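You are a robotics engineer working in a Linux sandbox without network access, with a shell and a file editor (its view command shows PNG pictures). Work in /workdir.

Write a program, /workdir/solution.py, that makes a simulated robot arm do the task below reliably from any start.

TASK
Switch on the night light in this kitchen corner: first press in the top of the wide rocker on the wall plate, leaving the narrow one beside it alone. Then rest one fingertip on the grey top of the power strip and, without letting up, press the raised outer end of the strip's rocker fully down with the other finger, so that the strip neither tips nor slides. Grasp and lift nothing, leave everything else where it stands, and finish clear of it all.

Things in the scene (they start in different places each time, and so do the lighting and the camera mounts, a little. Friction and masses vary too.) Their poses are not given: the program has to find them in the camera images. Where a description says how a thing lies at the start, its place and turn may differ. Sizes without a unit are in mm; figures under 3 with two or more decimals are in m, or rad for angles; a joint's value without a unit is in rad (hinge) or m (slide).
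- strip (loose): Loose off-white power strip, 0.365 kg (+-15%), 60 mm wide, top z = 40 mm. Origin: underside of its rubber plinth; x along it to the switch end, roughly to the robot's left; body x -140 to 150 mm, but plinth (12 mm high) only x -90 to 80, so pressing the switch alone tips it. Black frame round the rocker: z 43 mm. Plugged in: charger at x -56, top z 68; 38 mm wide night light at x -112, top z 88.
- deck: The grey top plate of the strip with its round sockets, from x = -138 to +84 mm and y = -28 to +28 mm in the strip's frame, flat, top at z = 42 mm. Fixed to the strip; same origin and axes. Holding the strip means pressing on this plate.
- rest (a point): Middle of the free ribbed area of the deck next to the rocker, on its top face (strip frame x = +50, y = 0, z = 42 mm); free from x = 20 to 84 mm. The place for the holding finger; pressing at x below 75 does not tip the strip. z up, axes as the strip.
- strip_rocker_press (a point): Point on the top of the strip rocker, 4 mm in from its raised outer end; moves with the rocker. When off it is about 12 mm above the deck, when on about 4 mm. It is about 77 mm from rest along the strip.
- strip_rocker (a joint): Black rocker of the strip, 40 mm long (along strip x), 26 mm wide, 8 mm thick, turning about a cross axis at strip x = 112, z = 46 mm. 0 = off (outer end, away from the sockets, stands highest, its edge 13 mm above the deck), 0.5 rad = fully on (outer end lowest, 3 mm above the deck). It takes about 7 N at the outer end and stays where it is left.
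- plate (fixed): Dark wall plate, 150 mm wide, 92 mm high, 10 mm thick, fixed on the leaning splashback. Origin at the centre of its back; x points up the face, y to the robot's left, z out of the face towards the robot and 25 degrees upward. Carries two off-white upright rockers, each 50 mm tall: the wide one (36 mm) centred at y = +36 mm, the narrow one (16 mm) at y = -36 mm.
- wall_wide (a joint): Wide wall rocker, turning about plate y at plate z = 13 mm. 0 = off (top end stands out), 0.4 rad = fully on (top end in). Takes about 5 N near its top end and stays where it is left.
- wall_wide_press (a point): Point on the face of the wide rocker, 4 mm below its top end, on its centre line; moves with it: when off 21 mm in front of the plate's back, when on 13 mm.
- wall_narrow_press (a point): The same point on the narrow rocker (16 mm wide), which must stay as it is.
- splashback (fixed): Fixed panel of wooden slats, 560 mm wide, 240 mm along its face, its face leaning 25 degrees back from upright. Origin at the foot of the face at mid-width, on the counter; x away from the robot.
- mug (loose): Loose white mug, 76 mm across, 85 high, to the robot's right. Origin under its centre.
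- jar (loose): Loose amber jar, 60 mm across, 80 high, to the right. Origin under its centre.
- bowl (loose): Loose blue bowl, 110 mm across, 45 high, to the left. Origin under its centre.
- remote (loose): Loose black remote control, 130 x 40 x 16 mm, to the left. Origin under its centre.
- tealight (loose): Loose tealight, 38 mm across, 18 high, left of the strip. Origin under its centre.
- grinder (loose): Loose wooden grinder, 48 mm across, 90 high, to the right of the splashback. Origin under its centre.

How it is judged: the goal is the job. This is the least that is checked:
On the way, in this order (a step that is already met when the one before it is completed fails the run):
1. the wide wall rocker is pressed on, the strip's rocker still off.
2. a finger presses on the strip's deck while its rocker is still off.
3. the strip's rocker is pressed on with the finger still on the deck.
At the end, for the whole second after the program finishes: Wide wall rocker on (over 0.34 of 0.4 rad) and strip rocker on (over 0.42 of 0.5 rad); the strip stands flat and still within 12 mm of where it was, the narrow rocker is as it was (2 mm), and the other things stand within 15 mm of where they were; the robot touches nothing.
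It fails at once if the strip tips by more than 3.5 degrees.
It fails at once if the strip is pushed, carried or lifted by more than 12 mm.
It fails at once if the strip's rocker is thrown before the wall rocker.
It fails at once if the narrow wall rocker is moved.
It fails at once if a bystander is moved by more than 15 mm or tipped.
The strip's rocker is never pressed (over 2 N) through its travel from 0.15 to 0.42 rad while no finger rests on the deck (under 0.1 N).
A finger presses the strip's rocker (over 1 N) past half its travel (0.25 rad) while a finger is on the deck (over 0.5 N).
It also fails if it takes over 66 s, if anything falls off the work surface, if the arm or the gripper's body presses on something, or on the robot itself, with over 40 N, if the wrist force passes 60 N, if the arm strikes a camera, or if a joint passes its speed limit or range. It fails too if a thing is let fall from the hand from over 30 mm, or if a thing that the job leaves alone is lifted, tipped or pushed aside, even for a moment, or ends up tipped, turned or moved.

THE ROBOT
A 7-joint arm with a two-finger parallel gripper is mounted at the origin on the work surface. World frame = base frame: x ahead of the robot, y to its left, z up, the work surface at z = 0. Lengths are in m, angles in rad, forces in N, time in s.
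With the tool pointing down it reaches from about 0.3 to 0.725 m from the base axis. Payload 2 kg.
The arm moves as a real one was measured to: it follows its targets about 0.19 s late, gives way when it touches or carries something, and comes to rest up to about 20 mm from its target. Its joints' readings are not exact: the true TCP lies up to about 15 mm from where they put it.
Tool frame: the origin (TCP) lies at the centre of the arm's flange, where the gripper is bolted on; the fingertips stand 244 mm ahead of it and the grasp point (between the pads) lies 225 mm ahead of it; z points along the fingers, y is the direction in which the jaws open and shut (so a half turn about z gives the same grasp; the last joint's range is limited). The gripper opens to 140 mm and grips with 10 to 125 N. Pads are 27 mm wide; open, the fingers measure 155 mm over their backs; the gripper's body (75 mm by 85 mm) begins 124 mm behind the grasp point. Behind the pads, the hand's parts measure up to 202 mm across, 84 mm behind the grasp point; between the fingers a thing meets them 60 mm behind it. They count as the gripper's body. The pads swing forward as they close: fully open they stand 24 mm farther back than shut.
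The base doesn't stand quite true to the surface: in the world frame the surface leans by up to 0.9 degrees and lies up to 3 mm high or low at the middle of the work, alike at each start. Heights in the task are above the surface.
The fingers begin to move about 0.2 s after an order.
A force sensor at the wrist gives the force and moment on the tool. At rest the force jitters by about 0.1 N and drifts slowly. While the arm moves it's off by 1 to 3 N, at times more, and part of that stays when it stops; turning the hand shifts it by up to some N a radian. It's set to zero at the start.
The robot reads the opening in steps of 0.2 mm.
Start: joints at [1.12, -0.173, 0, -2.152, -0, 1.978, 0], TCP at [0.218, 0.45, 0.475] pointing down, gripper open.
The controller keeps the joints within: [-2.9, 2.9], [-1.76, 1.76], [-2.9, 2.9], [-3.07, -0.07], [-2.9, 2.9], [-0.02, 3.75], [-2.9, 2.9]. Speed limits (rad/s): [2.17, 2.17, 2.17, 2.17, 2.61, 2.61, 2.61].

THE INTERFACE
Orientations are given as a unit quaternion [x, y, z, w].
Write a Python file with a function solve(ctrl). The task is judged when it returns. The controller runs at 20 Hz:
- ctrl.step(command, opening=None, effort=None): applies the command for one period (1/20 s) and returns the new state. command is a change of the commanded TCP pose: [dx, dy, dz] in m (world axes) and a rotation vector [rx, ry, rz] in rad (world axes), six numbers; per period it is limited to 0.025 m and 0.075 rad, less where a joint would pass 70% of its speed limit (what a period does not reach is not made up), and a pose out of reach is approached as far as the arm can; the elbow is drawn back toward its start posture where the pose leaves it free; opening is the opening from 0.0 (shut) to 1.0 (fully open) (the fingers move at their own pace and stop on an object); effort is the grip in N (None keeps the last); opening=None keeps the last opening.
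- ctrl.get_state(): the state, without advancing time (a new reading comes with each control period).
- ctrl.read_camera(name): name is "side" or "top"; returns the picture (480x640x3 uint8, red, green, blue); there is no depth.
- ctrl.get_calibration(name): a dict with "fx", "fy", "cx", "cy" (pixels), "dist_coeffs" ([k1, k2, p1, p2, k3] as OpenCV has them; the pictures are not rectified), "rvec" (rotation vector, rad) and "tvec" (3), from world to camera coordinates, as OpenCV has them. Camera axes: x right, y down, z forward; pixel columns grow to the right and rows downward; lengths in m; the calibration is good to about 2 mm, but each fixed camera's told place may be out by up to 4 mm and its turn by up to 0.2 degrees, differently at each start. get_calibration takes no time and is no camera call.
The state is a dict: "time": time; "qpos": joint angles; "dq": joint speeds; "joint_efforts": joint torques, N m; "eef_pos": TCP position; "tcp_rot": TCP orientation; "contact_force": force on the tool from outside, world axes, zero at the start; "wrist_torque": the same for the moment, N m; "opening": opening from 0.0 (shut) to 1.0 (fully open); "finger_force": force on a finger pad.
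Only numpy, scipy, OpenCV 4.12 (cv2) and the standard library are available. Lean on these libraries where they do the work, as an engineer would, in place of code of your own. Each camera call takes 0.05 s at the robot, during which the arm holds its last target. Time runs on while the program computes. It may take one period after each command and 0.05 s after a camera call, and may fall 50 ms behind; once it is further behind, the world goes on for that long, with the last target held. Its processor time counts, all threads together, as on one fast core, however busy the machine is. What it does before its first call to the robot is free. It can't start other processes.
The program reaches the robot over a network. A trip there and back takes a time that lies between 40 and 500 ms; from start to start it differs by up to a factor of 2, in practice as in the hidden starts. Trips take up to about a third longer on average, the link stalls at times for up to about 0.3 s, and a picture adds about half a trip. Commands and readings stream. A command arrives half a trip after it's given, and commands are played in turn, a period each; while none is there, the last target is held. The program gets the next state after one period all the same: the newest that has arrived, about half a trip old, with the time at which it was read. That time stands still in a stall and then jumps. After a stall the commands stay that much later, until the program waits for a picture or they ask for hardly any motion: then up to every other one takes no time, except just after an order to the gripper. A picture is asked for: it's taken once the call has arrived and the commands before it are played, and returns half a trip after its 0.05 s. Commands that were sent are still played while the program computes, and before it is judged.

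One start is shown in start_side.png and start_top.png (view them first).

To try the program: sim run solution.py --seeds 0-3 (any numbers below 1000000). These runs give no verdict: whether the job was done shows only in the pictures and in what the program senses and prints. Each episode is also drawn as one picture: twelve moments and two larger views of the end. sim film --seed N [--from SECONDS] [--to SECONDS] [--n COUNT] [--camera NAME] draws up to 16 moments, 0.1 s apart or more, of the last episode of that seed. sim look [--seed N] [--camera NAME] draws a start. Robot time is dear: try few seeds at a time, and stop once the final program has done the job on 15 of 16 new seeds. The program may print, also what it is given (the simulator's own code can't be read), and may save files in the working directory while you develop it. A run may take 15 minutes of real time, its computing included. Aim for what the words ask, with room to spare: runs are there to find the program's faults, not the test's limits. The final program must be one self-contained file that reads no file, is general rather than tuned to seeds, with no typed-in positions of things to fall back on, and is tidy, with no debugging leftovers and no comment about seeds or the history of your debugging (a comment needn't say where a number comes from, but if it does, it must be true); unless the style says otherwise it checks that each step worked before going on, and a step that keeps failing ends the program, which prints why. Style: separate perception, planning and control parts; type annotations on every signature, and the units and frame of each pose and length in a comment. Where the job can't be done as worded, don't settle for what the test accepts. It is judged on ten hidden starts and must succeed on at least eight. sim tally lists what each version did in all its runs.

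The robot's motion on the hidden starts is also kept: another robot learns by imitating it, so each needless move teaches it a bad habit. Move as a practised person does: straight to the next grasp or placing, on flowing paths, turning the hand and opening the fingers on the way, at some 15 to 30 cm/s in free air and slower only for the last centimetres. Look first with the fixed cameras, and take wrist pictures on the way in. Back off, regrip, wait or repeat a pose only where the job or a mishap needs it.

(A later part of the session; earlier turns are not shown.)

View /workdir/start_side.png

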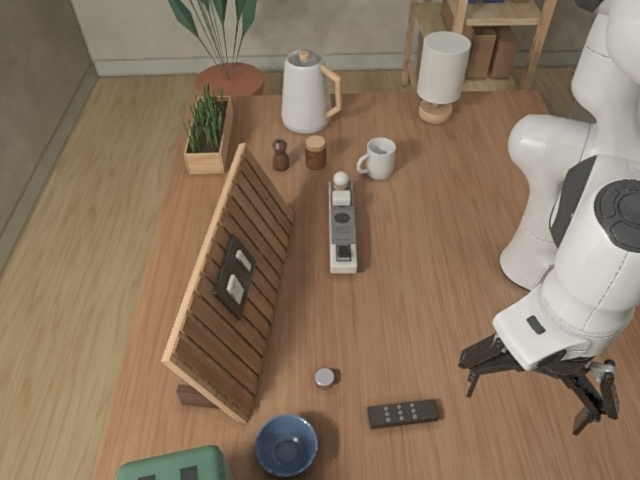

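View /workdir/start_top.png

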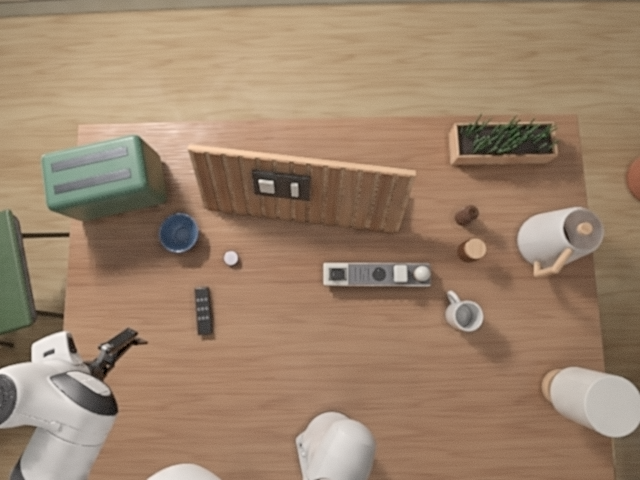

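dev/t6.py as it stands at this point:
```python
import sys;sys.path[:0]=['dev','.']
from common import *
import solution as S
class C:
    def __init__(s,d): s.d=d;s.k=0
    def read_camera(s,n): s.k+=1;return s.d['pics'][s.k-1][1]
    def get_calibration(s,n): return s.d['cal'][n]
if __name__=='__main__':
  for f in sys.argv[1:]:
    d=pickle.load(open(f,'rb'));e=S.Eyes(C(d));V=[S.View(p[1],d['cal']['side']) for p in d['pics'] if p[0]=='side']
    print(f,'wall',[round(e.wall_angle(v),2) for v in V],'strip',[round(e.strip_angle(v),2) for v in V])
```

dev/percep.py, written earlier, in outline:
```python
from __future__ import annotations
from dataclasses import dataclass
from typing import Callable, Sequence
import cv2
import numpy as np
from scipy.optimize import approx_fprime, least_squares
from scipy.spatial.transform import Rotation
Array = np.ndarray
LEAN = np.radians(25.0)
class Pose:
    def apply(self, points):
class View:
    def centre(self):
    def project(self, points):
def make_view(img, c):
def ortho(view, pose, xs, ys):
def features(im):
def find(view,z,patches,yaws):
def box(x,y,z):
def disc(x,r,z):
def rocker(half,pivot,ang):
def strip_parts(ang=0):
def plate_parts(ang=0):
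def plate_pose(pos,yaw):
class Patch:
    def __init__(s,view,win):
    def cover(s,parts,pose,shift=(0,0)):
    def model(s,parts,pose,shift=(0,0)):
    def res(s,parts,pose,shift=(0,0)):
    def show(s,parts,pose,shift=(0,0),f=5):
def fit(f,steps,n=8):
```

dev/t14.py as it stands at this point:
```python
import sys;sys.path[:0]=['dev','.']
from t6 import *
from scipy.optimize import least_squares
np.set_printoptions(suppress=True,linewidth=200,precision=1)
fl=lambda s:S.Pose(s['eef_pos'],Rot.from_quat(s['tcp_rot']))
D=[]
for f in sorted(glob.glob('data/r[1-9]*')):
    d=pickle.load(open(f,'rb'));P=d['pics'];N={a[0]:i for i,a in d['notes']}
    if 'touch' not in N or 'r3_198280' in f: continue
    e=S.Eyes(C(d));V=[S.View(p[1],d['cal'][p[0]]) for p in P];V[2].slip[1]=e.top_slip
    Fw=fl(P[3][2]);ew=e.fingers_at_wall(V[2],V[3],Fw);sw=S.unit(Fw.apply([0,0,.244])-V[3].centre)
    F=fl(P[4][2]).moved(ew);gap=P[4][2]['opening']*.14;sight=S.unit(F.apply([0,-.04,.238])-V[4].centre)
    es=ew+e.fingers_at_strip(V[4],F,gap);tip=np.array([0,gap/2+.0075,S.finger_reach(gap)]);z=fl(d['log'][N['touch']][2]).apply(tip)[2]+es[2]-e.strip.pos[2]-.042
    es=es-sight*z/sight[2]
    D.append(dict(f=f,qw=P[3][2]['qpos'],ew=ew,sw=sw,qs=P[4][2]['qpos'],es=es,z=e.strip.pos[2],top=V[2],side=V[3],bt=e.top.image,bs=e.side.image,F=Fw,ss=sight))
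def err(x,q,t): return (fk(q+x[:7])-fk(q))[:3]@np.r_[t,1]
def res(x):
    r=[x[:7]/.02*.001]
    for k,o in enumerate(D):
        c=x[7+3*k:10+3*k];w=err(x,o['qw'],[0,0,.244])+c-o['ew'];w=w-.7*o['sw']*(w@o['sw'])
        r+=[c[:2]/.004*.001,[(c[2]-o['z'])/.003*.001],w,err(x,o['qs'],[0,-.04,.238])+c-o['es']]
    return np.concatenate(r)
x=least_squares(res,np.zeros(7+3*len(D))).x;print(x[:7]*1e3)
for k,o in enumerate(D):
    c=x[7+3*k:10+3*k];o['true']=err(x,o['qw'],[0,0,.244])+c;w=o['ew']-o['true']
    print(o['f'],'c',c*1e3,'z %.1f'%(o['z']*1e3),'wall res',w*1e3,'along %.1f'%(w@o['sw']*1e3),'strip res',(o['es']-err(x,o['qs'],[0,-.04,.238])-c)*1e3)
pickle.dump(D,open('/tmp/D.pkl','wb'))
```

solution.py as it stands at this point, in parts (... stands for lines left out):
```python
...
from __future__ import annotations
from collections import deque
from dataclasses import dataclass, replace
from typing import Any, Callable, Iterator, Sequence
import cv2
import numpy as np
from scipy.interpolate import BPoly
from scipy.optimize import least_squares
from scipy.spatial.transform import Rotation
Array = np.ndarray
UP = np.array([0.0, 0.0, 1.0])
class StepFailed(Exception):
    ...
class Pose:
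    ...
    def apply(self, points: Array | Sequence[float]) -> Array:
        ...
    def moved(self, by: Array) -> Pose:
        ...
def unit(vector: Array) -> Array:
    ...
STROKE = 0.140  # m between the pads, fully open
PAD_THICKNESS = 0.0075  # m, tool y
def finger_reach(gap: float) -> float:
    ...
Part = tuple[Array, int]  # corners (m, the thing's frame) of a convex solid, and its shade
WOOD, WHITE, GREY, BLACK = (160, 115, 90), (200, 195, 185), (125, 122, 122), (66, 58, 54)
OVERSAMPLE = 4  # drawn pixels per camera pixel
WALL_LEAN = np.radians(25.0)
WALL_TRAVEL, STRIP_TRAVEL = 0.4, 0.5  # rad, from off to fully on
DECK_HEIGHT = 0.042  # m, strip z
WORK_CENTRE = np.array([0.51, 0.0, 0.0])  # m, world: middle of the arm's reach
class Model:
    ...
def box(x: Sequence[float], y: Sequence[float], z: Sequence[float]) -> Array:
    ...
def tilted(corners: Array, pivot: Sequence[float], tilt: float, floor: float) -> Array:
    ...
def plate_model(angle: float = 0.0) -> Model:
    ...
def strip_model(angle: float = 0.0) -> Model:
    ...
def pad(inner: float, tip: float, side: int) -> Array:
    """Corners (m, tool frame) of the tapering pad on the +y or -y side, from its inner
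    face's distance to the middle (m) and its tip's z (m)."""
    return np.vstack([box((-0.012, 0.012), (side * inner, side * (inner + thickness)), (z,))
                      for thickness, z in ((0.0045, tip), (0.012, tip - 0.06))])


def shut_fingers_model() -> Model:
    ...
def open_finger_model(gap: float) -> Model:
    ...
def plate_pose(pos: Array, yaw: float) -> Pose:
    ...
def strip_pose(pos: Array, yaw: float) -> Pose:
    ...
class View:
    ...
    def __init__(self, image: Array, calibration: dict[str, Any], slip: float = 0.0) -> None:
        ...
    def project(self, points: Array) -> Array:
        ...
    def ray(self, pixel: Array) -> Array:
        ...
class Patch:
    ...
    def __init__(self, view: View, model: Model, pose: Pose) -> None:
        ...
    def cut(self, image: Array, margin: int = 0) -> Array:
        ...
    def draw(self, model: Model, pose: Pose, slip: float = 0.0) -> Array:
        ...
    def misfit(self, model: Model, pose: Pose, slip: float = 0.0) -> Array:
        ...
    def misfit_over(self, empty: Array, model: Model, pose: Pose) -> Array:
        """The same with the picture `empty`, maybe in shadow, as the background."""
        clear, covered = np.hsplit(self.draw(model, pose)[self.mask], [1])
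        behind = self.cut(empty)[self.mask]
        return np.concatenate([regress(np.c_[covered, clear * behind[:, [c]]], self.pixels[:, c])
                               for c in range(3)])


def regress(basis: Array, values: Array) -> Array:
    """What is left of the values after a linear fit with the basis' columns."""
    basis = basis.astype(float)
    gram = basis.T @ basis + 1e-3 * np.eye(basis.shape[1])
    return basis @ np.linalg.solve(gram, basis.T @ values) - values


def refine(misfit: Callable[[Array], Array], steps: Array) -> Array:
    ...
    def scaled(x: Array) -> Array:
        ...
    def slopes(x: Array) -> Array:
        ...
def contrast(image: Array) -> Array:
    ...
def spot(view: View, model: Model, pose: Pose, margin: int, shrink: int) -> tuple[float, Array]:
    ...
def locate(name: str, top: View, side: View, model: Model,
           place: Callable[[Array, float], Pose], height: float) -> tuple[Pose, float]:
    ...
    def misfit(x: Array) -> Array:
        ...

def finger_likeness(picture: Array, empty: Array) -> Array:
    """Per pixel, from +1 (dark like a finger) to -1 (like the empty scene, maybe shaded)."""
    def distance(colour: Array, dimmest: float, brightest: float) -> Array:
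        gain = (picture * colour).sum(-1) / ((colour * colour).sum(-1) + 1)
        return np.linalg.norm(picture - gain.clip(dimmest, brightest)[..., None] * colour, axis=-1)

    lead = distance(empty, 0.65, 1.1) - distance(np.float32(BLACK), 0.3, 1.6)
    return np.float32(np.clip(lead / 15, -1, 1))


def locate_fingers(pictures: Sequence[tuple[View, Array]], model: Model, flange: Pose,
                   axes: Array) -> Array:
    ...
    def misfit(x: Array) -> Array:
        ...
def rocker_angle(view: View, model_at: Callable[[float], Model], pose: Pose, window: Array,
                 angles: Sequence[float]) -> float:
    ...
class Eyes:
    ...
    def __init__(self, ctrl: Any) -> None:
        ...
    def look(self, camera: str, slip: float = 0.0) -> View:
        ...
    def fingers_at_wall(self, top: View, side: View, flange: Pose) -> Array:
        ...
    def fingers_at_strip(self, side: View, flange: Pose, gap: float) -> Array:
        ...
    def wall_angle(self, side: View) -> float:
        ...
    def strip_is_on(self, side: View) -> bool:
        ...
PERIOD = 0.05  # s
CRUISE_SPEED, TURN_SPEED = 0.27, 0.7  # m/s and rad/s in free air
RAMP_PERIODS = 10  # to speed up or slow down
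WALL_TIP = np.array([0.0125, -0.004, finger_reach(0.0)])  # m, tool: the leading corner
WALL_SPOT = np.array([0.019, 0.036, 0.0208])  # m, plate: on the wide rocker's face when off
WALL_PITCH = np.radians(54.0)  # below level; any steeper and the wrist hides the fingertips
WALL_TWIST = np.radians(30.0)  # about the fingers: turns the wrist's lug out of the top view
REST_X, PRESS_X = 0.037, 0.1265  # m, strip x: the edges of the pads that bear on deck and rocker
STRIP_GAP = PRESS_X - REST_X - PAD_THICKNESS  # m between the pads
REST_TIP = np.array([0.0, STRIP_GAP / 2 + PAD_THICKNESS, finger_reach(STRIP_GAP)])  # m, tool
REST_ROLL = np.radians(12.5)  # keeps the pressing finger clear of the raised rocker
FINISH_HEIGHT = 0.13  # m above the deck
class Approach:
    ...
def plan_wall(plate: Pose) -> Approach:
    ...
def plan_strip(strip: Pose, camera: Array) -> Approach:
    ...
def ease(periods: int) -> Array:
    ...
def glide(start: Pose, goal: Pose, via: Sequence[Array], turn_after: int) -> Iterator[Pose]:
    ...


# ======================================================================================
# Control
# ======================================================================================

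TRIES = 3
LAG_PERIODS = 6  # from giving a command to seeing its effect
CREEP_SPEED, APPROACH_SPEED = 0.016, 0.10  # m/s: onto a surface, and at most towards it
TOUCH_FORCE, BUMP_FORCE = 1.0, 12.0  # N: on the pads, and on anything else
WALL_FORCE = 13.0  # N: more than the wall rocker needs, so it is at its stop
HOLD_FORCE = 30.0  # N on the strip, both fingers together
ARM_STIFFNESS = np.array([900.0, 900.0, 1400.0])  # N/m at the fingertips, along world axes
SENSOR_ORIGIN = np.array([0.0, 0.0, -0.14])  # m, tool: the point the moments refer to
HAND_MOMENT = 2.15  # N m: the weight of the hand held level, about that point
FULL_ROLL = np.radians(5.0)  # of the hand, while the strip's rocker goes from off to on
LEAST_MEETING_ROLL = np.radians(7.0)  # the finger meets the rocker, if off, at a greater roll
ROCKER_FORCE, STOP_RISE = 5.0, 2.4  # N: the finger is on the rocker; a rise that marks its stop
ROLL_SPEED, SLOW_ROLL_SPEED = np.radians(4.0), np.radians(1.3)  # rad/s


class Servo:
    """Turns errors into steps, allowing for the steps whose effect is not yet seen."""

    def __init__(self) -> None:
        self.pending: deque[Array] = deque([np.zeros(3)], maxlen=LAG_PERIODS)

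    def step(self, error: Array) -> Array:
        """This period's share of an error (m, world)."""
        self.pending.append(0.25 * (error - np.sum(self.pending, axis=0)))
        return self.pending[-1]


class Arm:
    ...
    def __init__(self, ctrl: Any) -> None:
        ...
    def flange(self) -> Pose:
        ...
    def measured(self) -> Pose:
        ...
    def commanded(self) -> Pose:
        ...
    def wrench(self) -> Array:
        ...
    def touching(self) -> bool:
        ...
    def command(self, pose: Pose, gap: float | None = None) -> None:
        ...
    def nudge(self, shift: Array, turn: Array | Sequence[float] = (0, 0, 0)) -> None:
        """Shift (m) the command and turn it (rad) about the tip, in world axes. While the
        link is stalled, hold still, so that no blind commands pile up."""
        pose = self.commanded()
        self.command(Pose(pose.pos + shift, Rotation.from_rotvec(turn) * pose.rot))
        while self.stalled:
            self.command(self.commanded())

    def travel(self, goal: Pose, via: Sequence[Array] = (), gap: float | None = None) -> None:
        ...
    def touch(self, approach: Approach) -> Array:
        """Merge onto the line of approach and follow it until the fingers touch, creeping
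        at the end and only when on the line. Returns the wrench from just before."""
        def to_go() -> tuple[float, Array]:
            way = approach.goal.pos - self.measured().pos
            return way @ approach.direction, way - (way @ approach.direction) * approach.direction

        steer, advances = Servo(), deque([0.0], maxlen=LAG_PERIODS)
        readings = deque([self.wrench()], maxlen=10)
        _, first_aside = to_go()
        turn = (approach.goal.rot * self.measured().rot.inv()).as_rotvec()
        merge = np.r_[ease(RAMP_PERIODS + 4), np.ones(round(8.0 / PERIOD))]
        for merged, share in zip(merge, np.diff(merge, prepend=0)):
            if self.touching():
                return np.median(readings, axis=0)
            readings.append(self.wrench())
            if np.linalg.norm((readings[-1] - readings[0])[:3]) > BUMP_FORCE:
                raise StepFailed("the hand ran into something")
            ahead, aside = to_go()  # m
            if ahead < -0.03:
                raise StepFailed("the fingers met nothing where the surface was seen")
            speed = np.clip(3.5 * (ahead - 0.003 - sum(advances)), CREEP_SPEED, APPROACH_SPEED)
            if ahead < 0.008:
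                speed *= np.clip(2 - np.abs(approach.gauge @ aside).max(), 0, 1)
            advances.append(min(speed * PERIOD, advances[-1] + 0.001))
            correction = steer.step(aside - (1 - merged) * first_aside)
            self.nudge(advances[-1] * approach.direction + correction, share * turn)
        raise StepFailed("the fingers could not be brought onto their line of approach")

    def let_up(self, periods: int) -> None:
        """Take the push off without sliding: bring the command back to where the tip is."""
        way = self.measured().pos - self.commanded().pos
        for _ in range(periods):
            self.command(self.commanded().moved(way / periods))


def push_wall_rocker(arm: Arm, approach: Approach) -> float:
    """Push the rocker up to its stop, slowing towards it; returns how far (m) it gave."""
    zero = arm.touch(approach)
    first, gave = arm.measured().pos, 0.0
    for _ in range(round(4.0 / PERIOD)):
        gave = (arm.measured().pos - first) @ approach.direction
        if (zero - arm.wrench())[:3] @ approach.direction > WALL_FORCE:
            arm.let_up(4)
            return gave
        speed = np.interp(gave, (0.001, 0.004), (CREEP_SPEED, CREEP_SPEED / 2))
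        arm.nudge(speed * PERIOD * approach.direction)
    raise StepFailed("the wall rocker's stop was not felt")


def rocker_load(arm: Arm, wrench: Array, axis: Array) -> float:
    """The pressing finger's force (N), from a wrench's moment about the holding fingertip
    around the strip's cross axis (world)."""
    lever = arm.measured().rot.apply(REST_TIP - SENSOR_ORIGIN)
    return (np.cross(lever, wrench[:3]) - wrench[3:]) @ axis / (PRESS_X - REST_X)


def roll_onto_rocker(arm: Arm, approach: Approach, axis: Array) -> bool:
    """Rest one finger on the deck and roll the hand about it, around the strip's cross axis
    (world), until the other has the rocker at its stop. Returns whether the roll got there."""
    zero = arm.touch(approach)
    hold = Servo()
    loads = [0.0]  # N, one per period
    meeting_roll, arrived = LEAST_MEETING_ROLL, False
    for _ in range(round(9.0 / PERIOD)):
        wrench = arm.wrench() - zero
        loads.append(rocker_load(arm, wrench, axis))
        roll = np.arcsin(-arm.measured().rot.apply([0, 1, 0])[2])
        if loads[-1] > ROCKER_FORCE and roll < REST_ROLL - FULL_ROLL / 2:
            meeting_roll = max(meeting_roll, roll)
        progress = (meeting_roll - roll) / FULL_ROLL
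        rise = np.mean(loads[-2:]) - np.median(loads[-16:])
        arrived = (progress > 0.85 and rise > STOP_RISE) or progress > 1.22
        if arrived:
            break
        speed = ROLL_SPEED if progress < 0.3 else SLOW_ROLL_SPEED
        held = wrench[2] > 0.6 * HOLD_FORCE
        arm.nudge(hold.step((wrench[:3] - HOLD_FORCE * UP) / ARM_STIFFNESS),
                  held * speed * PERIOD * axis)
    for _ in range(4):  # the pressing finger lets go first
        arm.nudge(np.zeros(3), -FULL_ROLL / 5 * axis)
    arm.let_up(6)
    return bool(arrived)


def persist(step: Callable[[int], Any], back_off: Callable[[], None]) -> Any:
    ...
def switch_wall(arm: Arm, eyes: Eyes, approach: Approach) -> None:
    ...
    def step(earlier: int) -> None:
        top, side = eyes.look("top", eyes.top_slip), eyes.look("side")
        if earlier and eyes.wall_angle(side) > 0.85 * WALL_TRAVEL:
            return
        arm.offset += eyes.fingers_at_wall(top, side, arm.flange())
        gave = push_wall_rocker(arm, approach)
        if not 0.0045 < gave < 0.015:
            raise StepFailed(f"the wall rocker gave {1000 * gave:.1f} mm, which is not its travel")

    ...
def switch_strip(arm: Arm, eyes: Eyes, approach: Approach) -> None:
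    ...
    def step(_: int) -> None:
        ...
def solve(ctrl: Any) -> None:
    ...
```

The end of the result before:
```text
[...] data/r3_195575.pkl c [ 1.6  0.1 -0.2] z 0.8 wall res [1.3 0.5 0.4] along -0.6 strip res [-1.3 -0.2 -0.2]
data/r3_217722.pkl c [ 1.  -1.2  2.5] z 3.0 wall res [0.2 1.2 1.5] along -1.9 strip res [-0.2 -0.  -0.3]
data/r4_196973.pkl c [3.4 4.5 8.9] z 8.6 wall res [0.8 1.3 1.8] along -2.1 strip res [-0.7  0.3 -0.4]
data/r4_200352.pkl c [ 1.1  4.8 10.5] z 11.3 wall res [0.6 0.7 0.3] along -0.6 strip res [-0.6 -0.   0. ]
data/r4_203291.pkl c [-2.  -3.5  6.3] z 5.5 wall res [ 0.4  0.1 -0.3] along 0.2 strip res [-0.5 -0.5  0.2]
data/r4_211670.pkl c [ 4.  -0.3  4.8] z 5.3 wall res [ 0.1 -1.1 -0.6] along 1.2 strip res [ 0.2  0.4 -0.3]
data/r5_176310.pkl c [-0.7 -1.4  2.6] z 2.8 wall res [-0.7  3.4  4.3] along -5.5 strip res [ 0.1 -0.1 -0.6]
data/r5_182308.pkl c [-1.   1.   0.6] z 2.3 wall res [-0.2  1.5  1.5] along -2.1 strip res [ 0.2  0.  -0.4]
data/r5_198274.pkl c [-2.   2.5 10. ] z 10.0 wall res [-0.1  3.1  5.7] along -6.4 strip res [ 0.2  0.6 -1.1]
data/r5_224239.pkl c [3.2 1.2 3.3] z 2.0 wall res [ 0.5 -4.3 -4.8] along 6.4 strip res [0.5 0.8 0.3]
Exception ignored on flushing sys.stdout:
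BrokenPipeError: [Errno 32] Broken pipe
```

```bash
cd /workdir; cat > dev/t15.py <<'E'
import sys;sys.path[:0]=['dev','.']
from t6 import *
from percep import montage
np.set_printoptions(suppress=True,linewidth=200,formatter={'float':lambda x:'%5.1f'%x})
D=pickle.load(open('/tmp/D.pkl','rb'));tip=S.finger_reach(0)
def model(t0,t1,w,L,shades,mar=.007):
    p=np.vstack([S.box((-w,w),(-t,t),(z,)) for t,z in((t0,tip),(t1,tip-.06))])
    parts=[(p,1)]+([(p[p[:,0]>0],2)] if shades>1 else [])
    return S.Model(parts,(S.WOOD,)+(S.BLACK,)*shades,S.box((-w-mar,w+mar),(-.007-mar,.007+mar),(tip-L,tip+mar)))
if __name__=='__main__':
  for v in[(.0045,.012,.012,.027,2),(.0045,.012,.012,.027,1),(.0045,.012,.012,.04,2),(.0045,.012,.012,.018,2),(.006,.012,.012,.027,2),(.006,.012,.013,.027,2),(.0045,.009,.013,.027,2),(.0035,.012,.013,.027,2),(.006,.009,.013,.04,2),(.0045,.012,.012,.027,2,.011),(.0045,.015,.013,.027,2)]:
    m=model(*v);r=np.array([(S.locate_fingers([(o['top'],o['bt']),(o['side'],o['bs'])],m,o['F'],np.eye(3))-o['true'])@o['sw'] for o in D])*1e3
    print(v,r,'%.1f | %.1f %.1f'%(r.std(),r[6:].mean(),r[6:].std()))
  ims=[];m=model(.0045,.012,.012,.027,2)
  for o in D[6:]:
    v=o['top'];F=o['F'].moved(o['true']);c=v.project(F.apply([0,0,.23]))[0];b=(c-[14,14]).astype(int);cut=lambda i:cv2.resize(i[b[1]:b[1]+28,b[0]:b[0]+28]*1.3,None,fx=12,fy=12,interpolation=cv2.INTER_CUBIC)
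    im=cut(v.image);df=128+(im-cut(o['bt']))*1.2
    for p,_ in m.parts: cv2.polylines(df,[cv2.convexHull(np.int32((v.project(F.apply(p))-b+.5)*12))],True,(0,255,0))
    ims+=[im,df]
  montage(ims,4)
E
OMP_NUM_THREADS=1 python3 dev/t15.py
```

View /tmp/a.png

```text
(0.0045, 0.012, 0.012, 0.027, 2) [  1.9   3.5   4.7   4.0  -0.6  -1.9  -1.8  -0.7   0.2   1.1  -5.2  -2.2  -6.5   6.6] 3.6 | -1.0 3.8
(0.0045, 0.012, 0.012, 0.027, 1) [  2.4   3.7   8.0   4.2   0.6  -1.5  -1.9   1.2  -0.0   0.2  -6.7  -3.2   1.8   6.2] 3.7 | -0.3 3.6
(0.0045, 0.012, 0.012, 0.04, 2) [ -0.3   2.2   4.3   2.0  -0.8  -2.0  -2.7  -0.4  -1.9  -0.3  -7.7  -2.9  -6.2   5.5] 3.5 | -2.1 3.8
(0.0045, 0.012, 0.012, 0.018, 2) [ -0.1   3.1   3.4   3.1  -1.6  -1.6  -2.5  -0.5   0.3   2.9  -4.7  -1.9  -2.1   5.3] 2.8 | -0.4 3.0
(0.006, 0.012, 0.012, 0.027, 2) [ -1.0   1.9   3.1   2.1  -0.8  -2.4  -1.7  -0.9  -2.1  -0.5  -6.0  -3.1   3.4   5.0] 2.9 | -0.7 3.3
(0.006, 0.012, 0.013, 0.027, 2) [ -1.0   2.6   3.6   2.3  -1.8  -2.9  -2.0   0.9  -2.3  -2.0  -8.2  -5.2   3.3  -6.6] 3.5 | -2.8 3.6
(0.0045, 0.009, 0.013, 0.027, 2) [  0.3   0.2   5.0   0.8  -1.4  -2.1  -1.6  -0.5  -0.6  -1.0  -3.3  -3.3  -0.1   5.7] 2.5 | -0.6 2.6
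(0.0035, 0.012, 0.013, 0.027, 2) [  1.6   4.3   6.0   4.8  -1.5  -1.6  -2.6  -0.5  -1.0  -0.5  -8.7  -2.2  -3.9   6.6] 4.1 | -1.6 4.0
(0.006, 0.009, 0.013, 0.04, 2) [ -6.4  -3.0   2.9  -8.0  -2.9  -3.3  -2.0  -0.7  -0.2   2.8  -2.7  -4.1  -1.6   5.9] 3.6 | -0.3 3.0
(0.0045, 0.012, 0.012, 0.027, 2, 0.011) [  0.9  -0.7   3.5   2.1  -1.7  -1.9  -1.6  -0.4   2.2   1.1  -4.1  -2.9  -3.8   5.6] 2.7 | -0.5 3.1
(0.0045, 0.015, 0.013, 0.027, 2) [  1.0   2.0   4.6   3.9  -0.0  -1.5  -2.1   1.9  -0.5  -2.1  -9.0  -4.1   3.9  -2.3] 3.5 | -1.8 3.6
```

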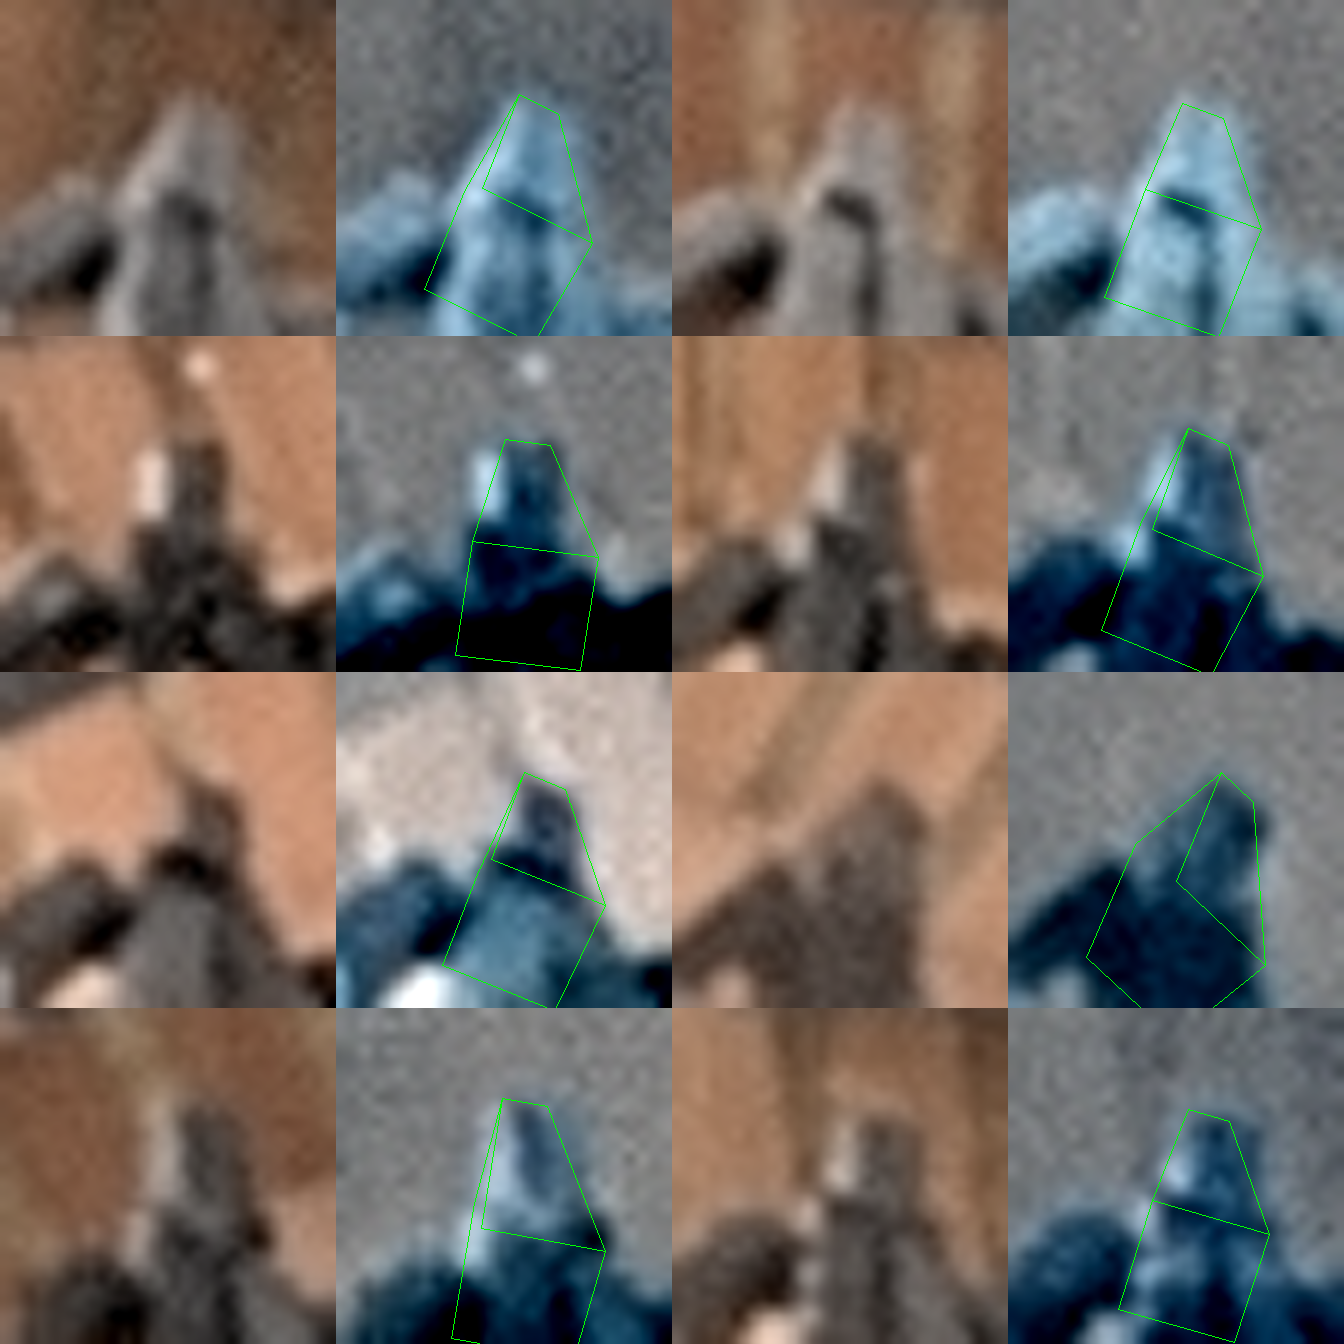

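```bash
cd /workdir; cat > dev/t16.py <<'E'
import sys;sys.path[:0]=['dev','.']
from t15 import *
def mk(wt,ws):
    def mo(self,empty,model,pose):
        w=wt if self.view.centre[2]>1.15 else ws
        Mx=np.array([[w/3,w/3,w/3],[1,0,-1]]).T
        clear,cov=np.hsplit(self.draw(model,pose)[self.mask],[1]);b=self.cut(empty)[self.mask]@Mx;p=self.pixels@Mx
        return np.concatenate([S.regress(np.c_[cov,clear*b[:,[c]]],p[:,c]) for c in range(2)])
    S.Patch.misfit_over=mo
for w in[(0,1),(.2,1),(.3,.3),(.5,.5),(.15,.15),(.4,1)]:
  mk(*w)
  for v in[(.0045,.012,.012,.027,2),(.0055,.009,.0125,.027,2),(.0055,.009,.0125,.027,1),(.0055,.009,.0125,.022,2,.01)]:
    m=model(*v);E=np.array([(S.locate_fingers([(o['top'],o['bt']),(o['side'],o['bs'])],m,o['F'],np.eye(3))-o['true']) for o in D])*1e3;r=(E*[o['sw'] for o in D]).sum(1)
    print(w,r,'%.1f | %.1f %.1f'%(r.std(),r[6:].mean(),r[6:].std()),'x %.1f %.1f'%(E[:,0].mean(),E[:,0].std()),v)
E
OMP_NUM_THREADS=1 python3 dev/t16.py
```

```text
(0, 1) [  0.2   3.3   5.9   1.5   0.1  -2.7  -3.1  -1.6  -3.3  -4.3  -6.3  -2.2  -0.8  -0.7] 3.0 | -2.8 1.8 x -0.2 0.4 (0.0045, 0.012, 0.012, 0.027, 2)
(0, 1) [ -1.5   0.0   4.1  -1.2  -1.5  -2.6  -2.2  -0.4  -3.2  -3.1  -4.6  -3.2   0.2   3.2] 2.4 | -1.7 2.4 x -0.8 0.4 (0.0055, 0.009, 0.0125, 0.027, 2)
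(0, 1) [ -0.7  -0.3   5.0  -1.1  -1.0  -2.2  -2.3   1.1  -3.4  -3.3  -4.5  -3.2   0.3   2.8] 2.5 | -1.6 2.4 x -1.3 0.9 (0.0055, 0.009, 0.0125, 0.027, 1)
(0, 1) [ -0.7  -1.2   3.5  -1.6  -1.6  -2.3  -2.5   0.9  -3.3  -2.0  -4.2  -3.1   0.5   3.9] 2.3 | -1.2 2.6 x -0.8 0.4 (0.0055, 0.009, 0.0125, 0.022, 2, 0.01)
(0.2, 1) [  0.3   3.4   5.5   1.6  -0.4  -2.6  -3.2  -1.9  -3.1  -3.9  -6.3  -2.3  -0.8  -0.3] 3.0 | -2.7 1.8 x -0.2 0.4 (0.0045, 0.012, 0.012, 0.027, 2)
(0.2, 1) [ -1.6  -0.1   3.6  -1.9  -1.3  -2.5  -2.3  -0.9  -3.1  -2.8  -4.3  -3.2   0.2   3.5] 2.3 | -1.6 2.4 x -0.9 0.4 (0.0055, 0.009, 0.0125, 0.027, 2)
(0.2, 1) [ -0.9  -0.4   4.9  -1.2  -1.0  -2.1  -2.2   1.3  -3.4  -3.3  -4.2  -3.1   0.3   3.0] 2.5 | -1.4 2.5 x -1.3 0.9 (0.0055, 0.009, 0.0125, 0.027, 1)
(0.2, 1) [ -0.7  -1.1   3.0  -1.6  -1.6  -2.3  -2.1   1.4  -3.6  -1.9  -3.4  -3.2   0.5   4.0] 2.2 | -1.0 2.6 x -0.8 0.4 (0.0055, 0.009, 0.0125, 0.022, 2, 0.01)
(0.3, 0.3) [  1.0   2.5   5.4   1.7  -1.2  -2.7  -2.5  -1.7  -2.9  -5.3  -7.0  -3.0  -0.7  -0.9] 3.1 | -3.0 2.0 x -0.3 0.5 (0.0045, 0.012, 0.012, 0.027, 2)
(0.3, 0.3) [ -2.1  -0.7   3.3  -1.9  -1.9  -3.0  -2.0  -0.5  -2.5  -3.8  -4.9  -5.0   0.2   3.2] 2.4 | -1.9 2.6 x -1.1 0.6 (0.0055, 0.009, 0.0125, 0.027, 2)
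(0.3, 0.3) [ -1.2  -0.6   3.2  -1.6  -1.8  -2.5  -2.3  -0.5  -2.7  -4.1  -5.2  -4.1   0.1   2.4] 2.3 | -2.0 2.4 x -1.4 0.5 (0.0055, 0.009, 0.0125, 0.027, 1)
(0.3, 0.3) [ -0.9  -2.2   2.7  -2.1  -1.5  -2.6  -2.0   0.7  -2.6  -2.3  -4.9  -4.6   0.9   4.3] 2.5 | -1.3 2.9 x -0.9 0.6 (0.0055, 0.009, 0.0125, 0.022, 2, 0.01)
(0.5, 0.5) [  1.2   3.0   5.4   2.4  -0.7  -2.6  -2.6  -1.6  -2.5  -4.3  -6.6  -3.1  -1.5   0.7] 3.1 | -2.7 2.0 x -0.2 0.5 (0.0045, 0.012, 0.012, 0.027, 2)
(0.5, 0.5) [ -1.9  -0.5   3.6  -1.7  -1.9  -2.8  -2.5  -0.6  -1.8  -2.4  -4.6  -4.8   0.4   3.6] 2.4 | -1.6 2.6 x -0.9 0.5 (0.0055, 0.009, 0.0125, 0.027, 2)
(0.5, 0.5) [ -1.2  -0.9   4.0  -1.4  -1.7  -1.9  -2.3  -0.2  -1.6  -3.5  -4.5  -3.8   1.2   3.5] 2.4 | -1.4 2.6 x -1.3 0.5 (0.0055, 0.009, 0.0125, 0.027, 1)
(0.5, 0.5) [ -0.7  -1.7   2.7  -1.5  -1.5  -2.4  -1.9   0.5  -1.6  -1.6  -3.8  -3.6   2.0   4.6] 2.3 | -0.7 2.7 x -0.7 0.6 (0.0055, 0.009, 0.0125, 0.022, 2, 0.01)
(0.15, 0.15) [  0.7   2.5   5.5   1.5  -0.9  -3.1  -2.4  -1.6  -3.7  -6.0  -6.8  -3.7  -1.3  -0.5] 3.2 | -3.2 2.1 x -0.3 0.5 (0.0045, 0.012, 0.012, 0.027, 2)
(0.15, 0.15) [ -1.2  -0.8   3.3  -2.3  -2.1  -3.2  -2.1  -0.3  -3.7  -4.0  -5.1  -4.8  -0.2   2.9] 2.5 | -2.2 2.6 x -1.1 0.7 (0.0055, 0.009, 0.0125, 0.027, 2)
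(0.15, 0.15) [ -1.5  -0.6   3.2  -1.6  -2.0  -2.7  -2.3  -0.5  -3.6  -4.5  -6.1  -4.5  -0.6   2.2] 2.4 | -2.5 2.6 x -1.5 0.7 (0.0055, 0.009, 0.0125, 0.027, 1)
(0.15, 0.15) [ -0.7  -1.9   2.7  -2.2  -2.1  -2.5  -1.9   0.8  -3.8  -2.9  -4.3  -4.4   0.4   3.6] 2.4 | -1.6 2.7 x -0.9 0.6 (0.0055, 0.009, 0.0125, 0.022, 2, 0.01)
(0.4, 1) [  1.0   3.5   5.2   2.0  -0.6  -2.6  -3.2  -2.3  -2.6  -3.3  -6.1  -2.2  -2.0   0.4] 2.9 | -2.7 1.7 x -0.2 0.4 (0.0045, 0.012, 0.012, 0.027, 2)
(0.4, 1) [ -2.4  -0.3   3.5  -1.4  -1.5  -2.5  -2.2  -0.9  -3.4  -1.8  -4.2  -3.1   0.3   3.9] 2.3 | -1.4 2.4 x -0.8 0.4 (0.0055, 0.009, 0.0125, 0.027, 2)
(0.4, 1) [ -1.0   0.1   4.8  -1.0  -1.0  -1.9  -2.3   0.7  -2.0  -2.6  -4.0  -3.1   0.5   3.6] 2.4 | -1.2 2.3 x -1.4 0.9 (0.0055, 0.009, 0.0125, 0.027, 1)
(0.4, 1) [ -0.8  -1.2   2.4  -1.5  -1.5  -2.4  -2.2   0.1  -2.3  -1.4  -3.5  -3.6   0.6   4.5] 2.1 | -1.0 2.5 x -0.8 0.4 (0.0055, 0.009, 0.0125, 0.022, 2, 0.01)
```

```bash
cd /workdir; python3 - <<'E'
s=open('solution.py').read()
def rep(a,b):
    global s
    assert s.count(a)==1,a
    s=s.replace(a,b)
rep("box((-0.012, 0.012), (side * inner, side * (inner + thickness)), (z,))","box((-0.0125, 0.0125), (side * inner, side * (inner + thickness)), (z,))")
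rep("((0.0045, tip), (0.012, tip - 0.06))","((0.0055, tip), (0.009, tip - 0.06))")
a=s.index('        """The same with the picture');b=s.index('def regress')
s=s[:a]+'''        """The same with the picture `empty`, maybe in shadow, as the background. Warmth
        counts for more than brightness, which glints on the fingers upset."""
        mix = np.array([[1 / 6, 1 / 6, 1 / 6], [1, 0, -1]])
        clear, covered = np.hsplit(self.draw(model, pose)[self.mask], [1])
        channels = zip(mix @ self.cut(empty)[self.mask].T, mix @ self.pixels.T)
        return np.concatenate([regress(np.c_[covered, clear[:, 0] * behind], seen)
                               for behind, seen in channels])


'''+s[b:]
rep("distance(empty, 0.65, 1.1)","distance(empty, 0.65, 1.3)")
rep('''in world axes. While the
        link is stalled, hold still, so that no blind commands pile up."""''','''in world axes. If the
        link stalls, hold still until it is back and the late commands have caught up."""''')
rep('''        while self.stalled:
            self.command(self.commanded())
''','''        late = 0  # periods
        while self.stalled or late:
            late += 1 if self.stalled else -1
            self.command(self.commanded())
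''')
rep('''        steer, advances = Servo(), deque([0.0], maxlen=LAG_PERIODS)
''','''        steer, advances = Servo(), [0.0]  # m, one per period
''')
rep("        _, first_aside = to_go()\n","        first_ahead, first_aside = to_go()  # m\n")
rep('''            speed = np.clip(3.5 * (ahead - 0.003 - sum(advances)), CREEP_SPEED, APPROACH_SPEED)
            if ahead < 0.008:
''','''            room = min(ahead - sum(advances[-LAG_PERIODS:]), first_ahead - sum(advances) + 0.003)
            speed = np.clip(3.5 * (room - 0.003), CREEP_SPEED, APPROACH_SPEED)
            if room < 0.008:
''')
rep("0.016, 0.10 ","0.016, 0.09 ")
a=s.index('def push_wall_rocker');b=s.index('def rocker_load')
s=s[:a]+'''def rise(loads: Sequence[float]) -> float:
    """How far (N) the latest of a series of loads, one per period, stand above those before."""
    return float(np.mean(loads[-2:]) - np.median(loads[-16:]))


def push_wall_rocker(arm: Arm, approach: Approach) -> float:
    """Push the rocker up to its stop, slowing towards it; returns how far (m) it gave."""
    zero = arm.touch(approach)
    first, loads = arm.measured().pos, []
    for _ in range(round(4.0 / PERIOD)):
        gave = (arm.measured().pos - first) @ approach.direction
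        loads.append((zero - arm.wrench())[:3] @ approach.direction)
        if loads[-1] > WALL_FORCE or (gave > WALL_GIVE[0] and rise(loads) > WALL_STOP_RISE):
            arm.let_up(4)
            return gave
        speed = np.interp(gave, (0.001, 0.004), (CREEP_SPEED, CREEP_SPEED / 2))
        arm.nudge(speed * PERIOD * approach.direction)
    raise StepFailed("the wall rocker's stop was not felt")


'''+s[b:]
rep('''        rise = np.mean(loads[-2:]) - np.median(loads[-16:])
''','')
rep("rise > STOP_RISE","rise(loads) > STRIP_STOP_RISE")
rep("0.0045 < gave < 0.015","WALL_GIVE[0] < gave < WALL_GIVE[1]")
a=s.index('TRIES = 3');b=s.index('class Servo')
s=s[:a]+'''TRIES = 3
LAG_PERIODS = 6  # from giving a command to seeing its effect
CREEP_SPEED, APPROACH_SPEED = 0.016, 0.09  # m/s: onto a surface, and at most towards it
TOUCH_FORCE, BUMP_FORCE = 1.0, 12.0  # N: on the pads, and on anything else
ARM_STIFFNESS = np.array([900.0, 900.0, 1400.0])  # N/m at the fingertips, along world axes
SENSOR_ORIGIN = np.array([0.0, 0.0, -0.14])  # m, tool: the point the moments refer to
HAND_MOMENT = 2.15  # N m: the weight of the hand held level, about that point

WALL_FORCE = 14.0  # N: more than the wall rocker ever needs
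WALL_STOP_RISE = 4.5  # N: a sudden rise that marks its stop
WALL_GIVE = (0.0045, 0.015)  # m it gives, depending on the place pressed

HOLD_FORCE = 30.0  # N on the strip, both fingers together
ROCKER_FORCE = 5.0  # N: the pressing finger has met the strip's rocker
STRIP_STOP_RISE = 2.4  # N: a sudden rise that marks its stop
LEAST_MEETING_ROLL = np.radians(7.0)  # of the hand, when that finger meets the rocker
FULL_ROLL = np.radians(5.0)  # of the hand from there until the rocker is fully on
ROLL_SPEED, SLOW_ROLL_SPEED = np.radians(4.0), np.radians(1.3)  # rad/s


'''+s[b:]
open('solution.py','w').write(s)
E
cat > dev/t17.py <<'E'
import sys;sys.path[:0]=['dev','.']
from t6 import *
from percep import montage
fl=lambda s:S.Pose(s['eef_pos'],Rot.from_quat(s['tcp_rot']));ims=[]
for f in sys.argv[1:]:
    d=pickle.load(open(f,'rb'));P=d['pics']
    if 'touch' not in [a[0] for _,a in d['notes']]: continue
    e=S.Eyes(C(d));V=[S.View(p[1],d['cal'][p[0]]) for p in P];V[2].slip[1]=e.top_slip
    ew=e.fingers_at_wall(V[2],V[3],fl(P[3][2]));F=fl(P[4][2]).moved(ew);gap=P[4][2]['opening']*.14;o=e.fingers_at_strip(V[4],F,gap);v=V[4];F=F.moved(o);m=S.open_finger_model(gap)
    c=v.project(F.apply(m.window.mean(0)))[0];b=(c-[20,20]).astype(int);cut=lambda i:i[b[1]:b[1]+40,b[0]:b[0]+40]
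    p=S.Patch(v,m,F);T=(1-2*p.draw(m,F)[...,0])*p.mask;print(f,((ew+o)*1e3).round(1),'vote %.2f'%((T*S.finger_likeness(p.cut(v.image),p.cut(e.side.image))).sum()/abs(T).sum()))
    for im in(cut(v.image)*1.3,np.dstack([S.finger_likeness(cut(v.image),cut(e.side.image))*127+128]*3)):
        im=cv2.resize(im,None,fx=6,fy=6,interpolation=cv2.INTER_CUBIC);cv2.polylines(im,[cv2.convexHull(np.int32((v.project(F.apply(m.parts[0][0]))-b+.5)*6))],True,(0,255,0));ims.append(im)
montage(ims,8)
E
OMP_NUM_THREADS=1 python3 dev/t17.py data/r[2-5]*
```

View /tmp/a.png

```text
data/r2_178580.pkl [ -8.8   2.5 -10.1] vote 0.88
data/r2_200352.pkl [-7.4  5.6 -6.9] vote 0.88
data/r2_203291.pkl [ -7.8   0.3 -10.5] vote 0.75
data/r3_195575.pkl [ -5.5   2.7 -12.6] vote 0.84
data/r3_198280.pkl [ -6.9   2.4 -15.3] vote 0.86
data/r3_217722.pkl [-6.2  3.1 -8.6] vote 0.99
data/r4_196973.pkl [-3.7  7.5 -4.6] vote 0.97
data/r4_200352.pkl [-8.   6.3 -5.8] vote 0.93
data/r4_203291.pkl [-8.   0.5 -9.5] vote 0.78
data/r4_211670.pkl [-3.1  4.3 -7. ] vote 0.75
data/r5_176310.pkl [ -7.3   3.  -10.6] vote 0.73
data/r5_182308.pkl [-10.3   4.9  -7.7] vote 0.74
data/r5_198274.pkl [-9.1  4.1 -4.3] vote 0.90
data/r5_224239.pkl [ -1.7   0.4 -15.5] vote 0.98
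```

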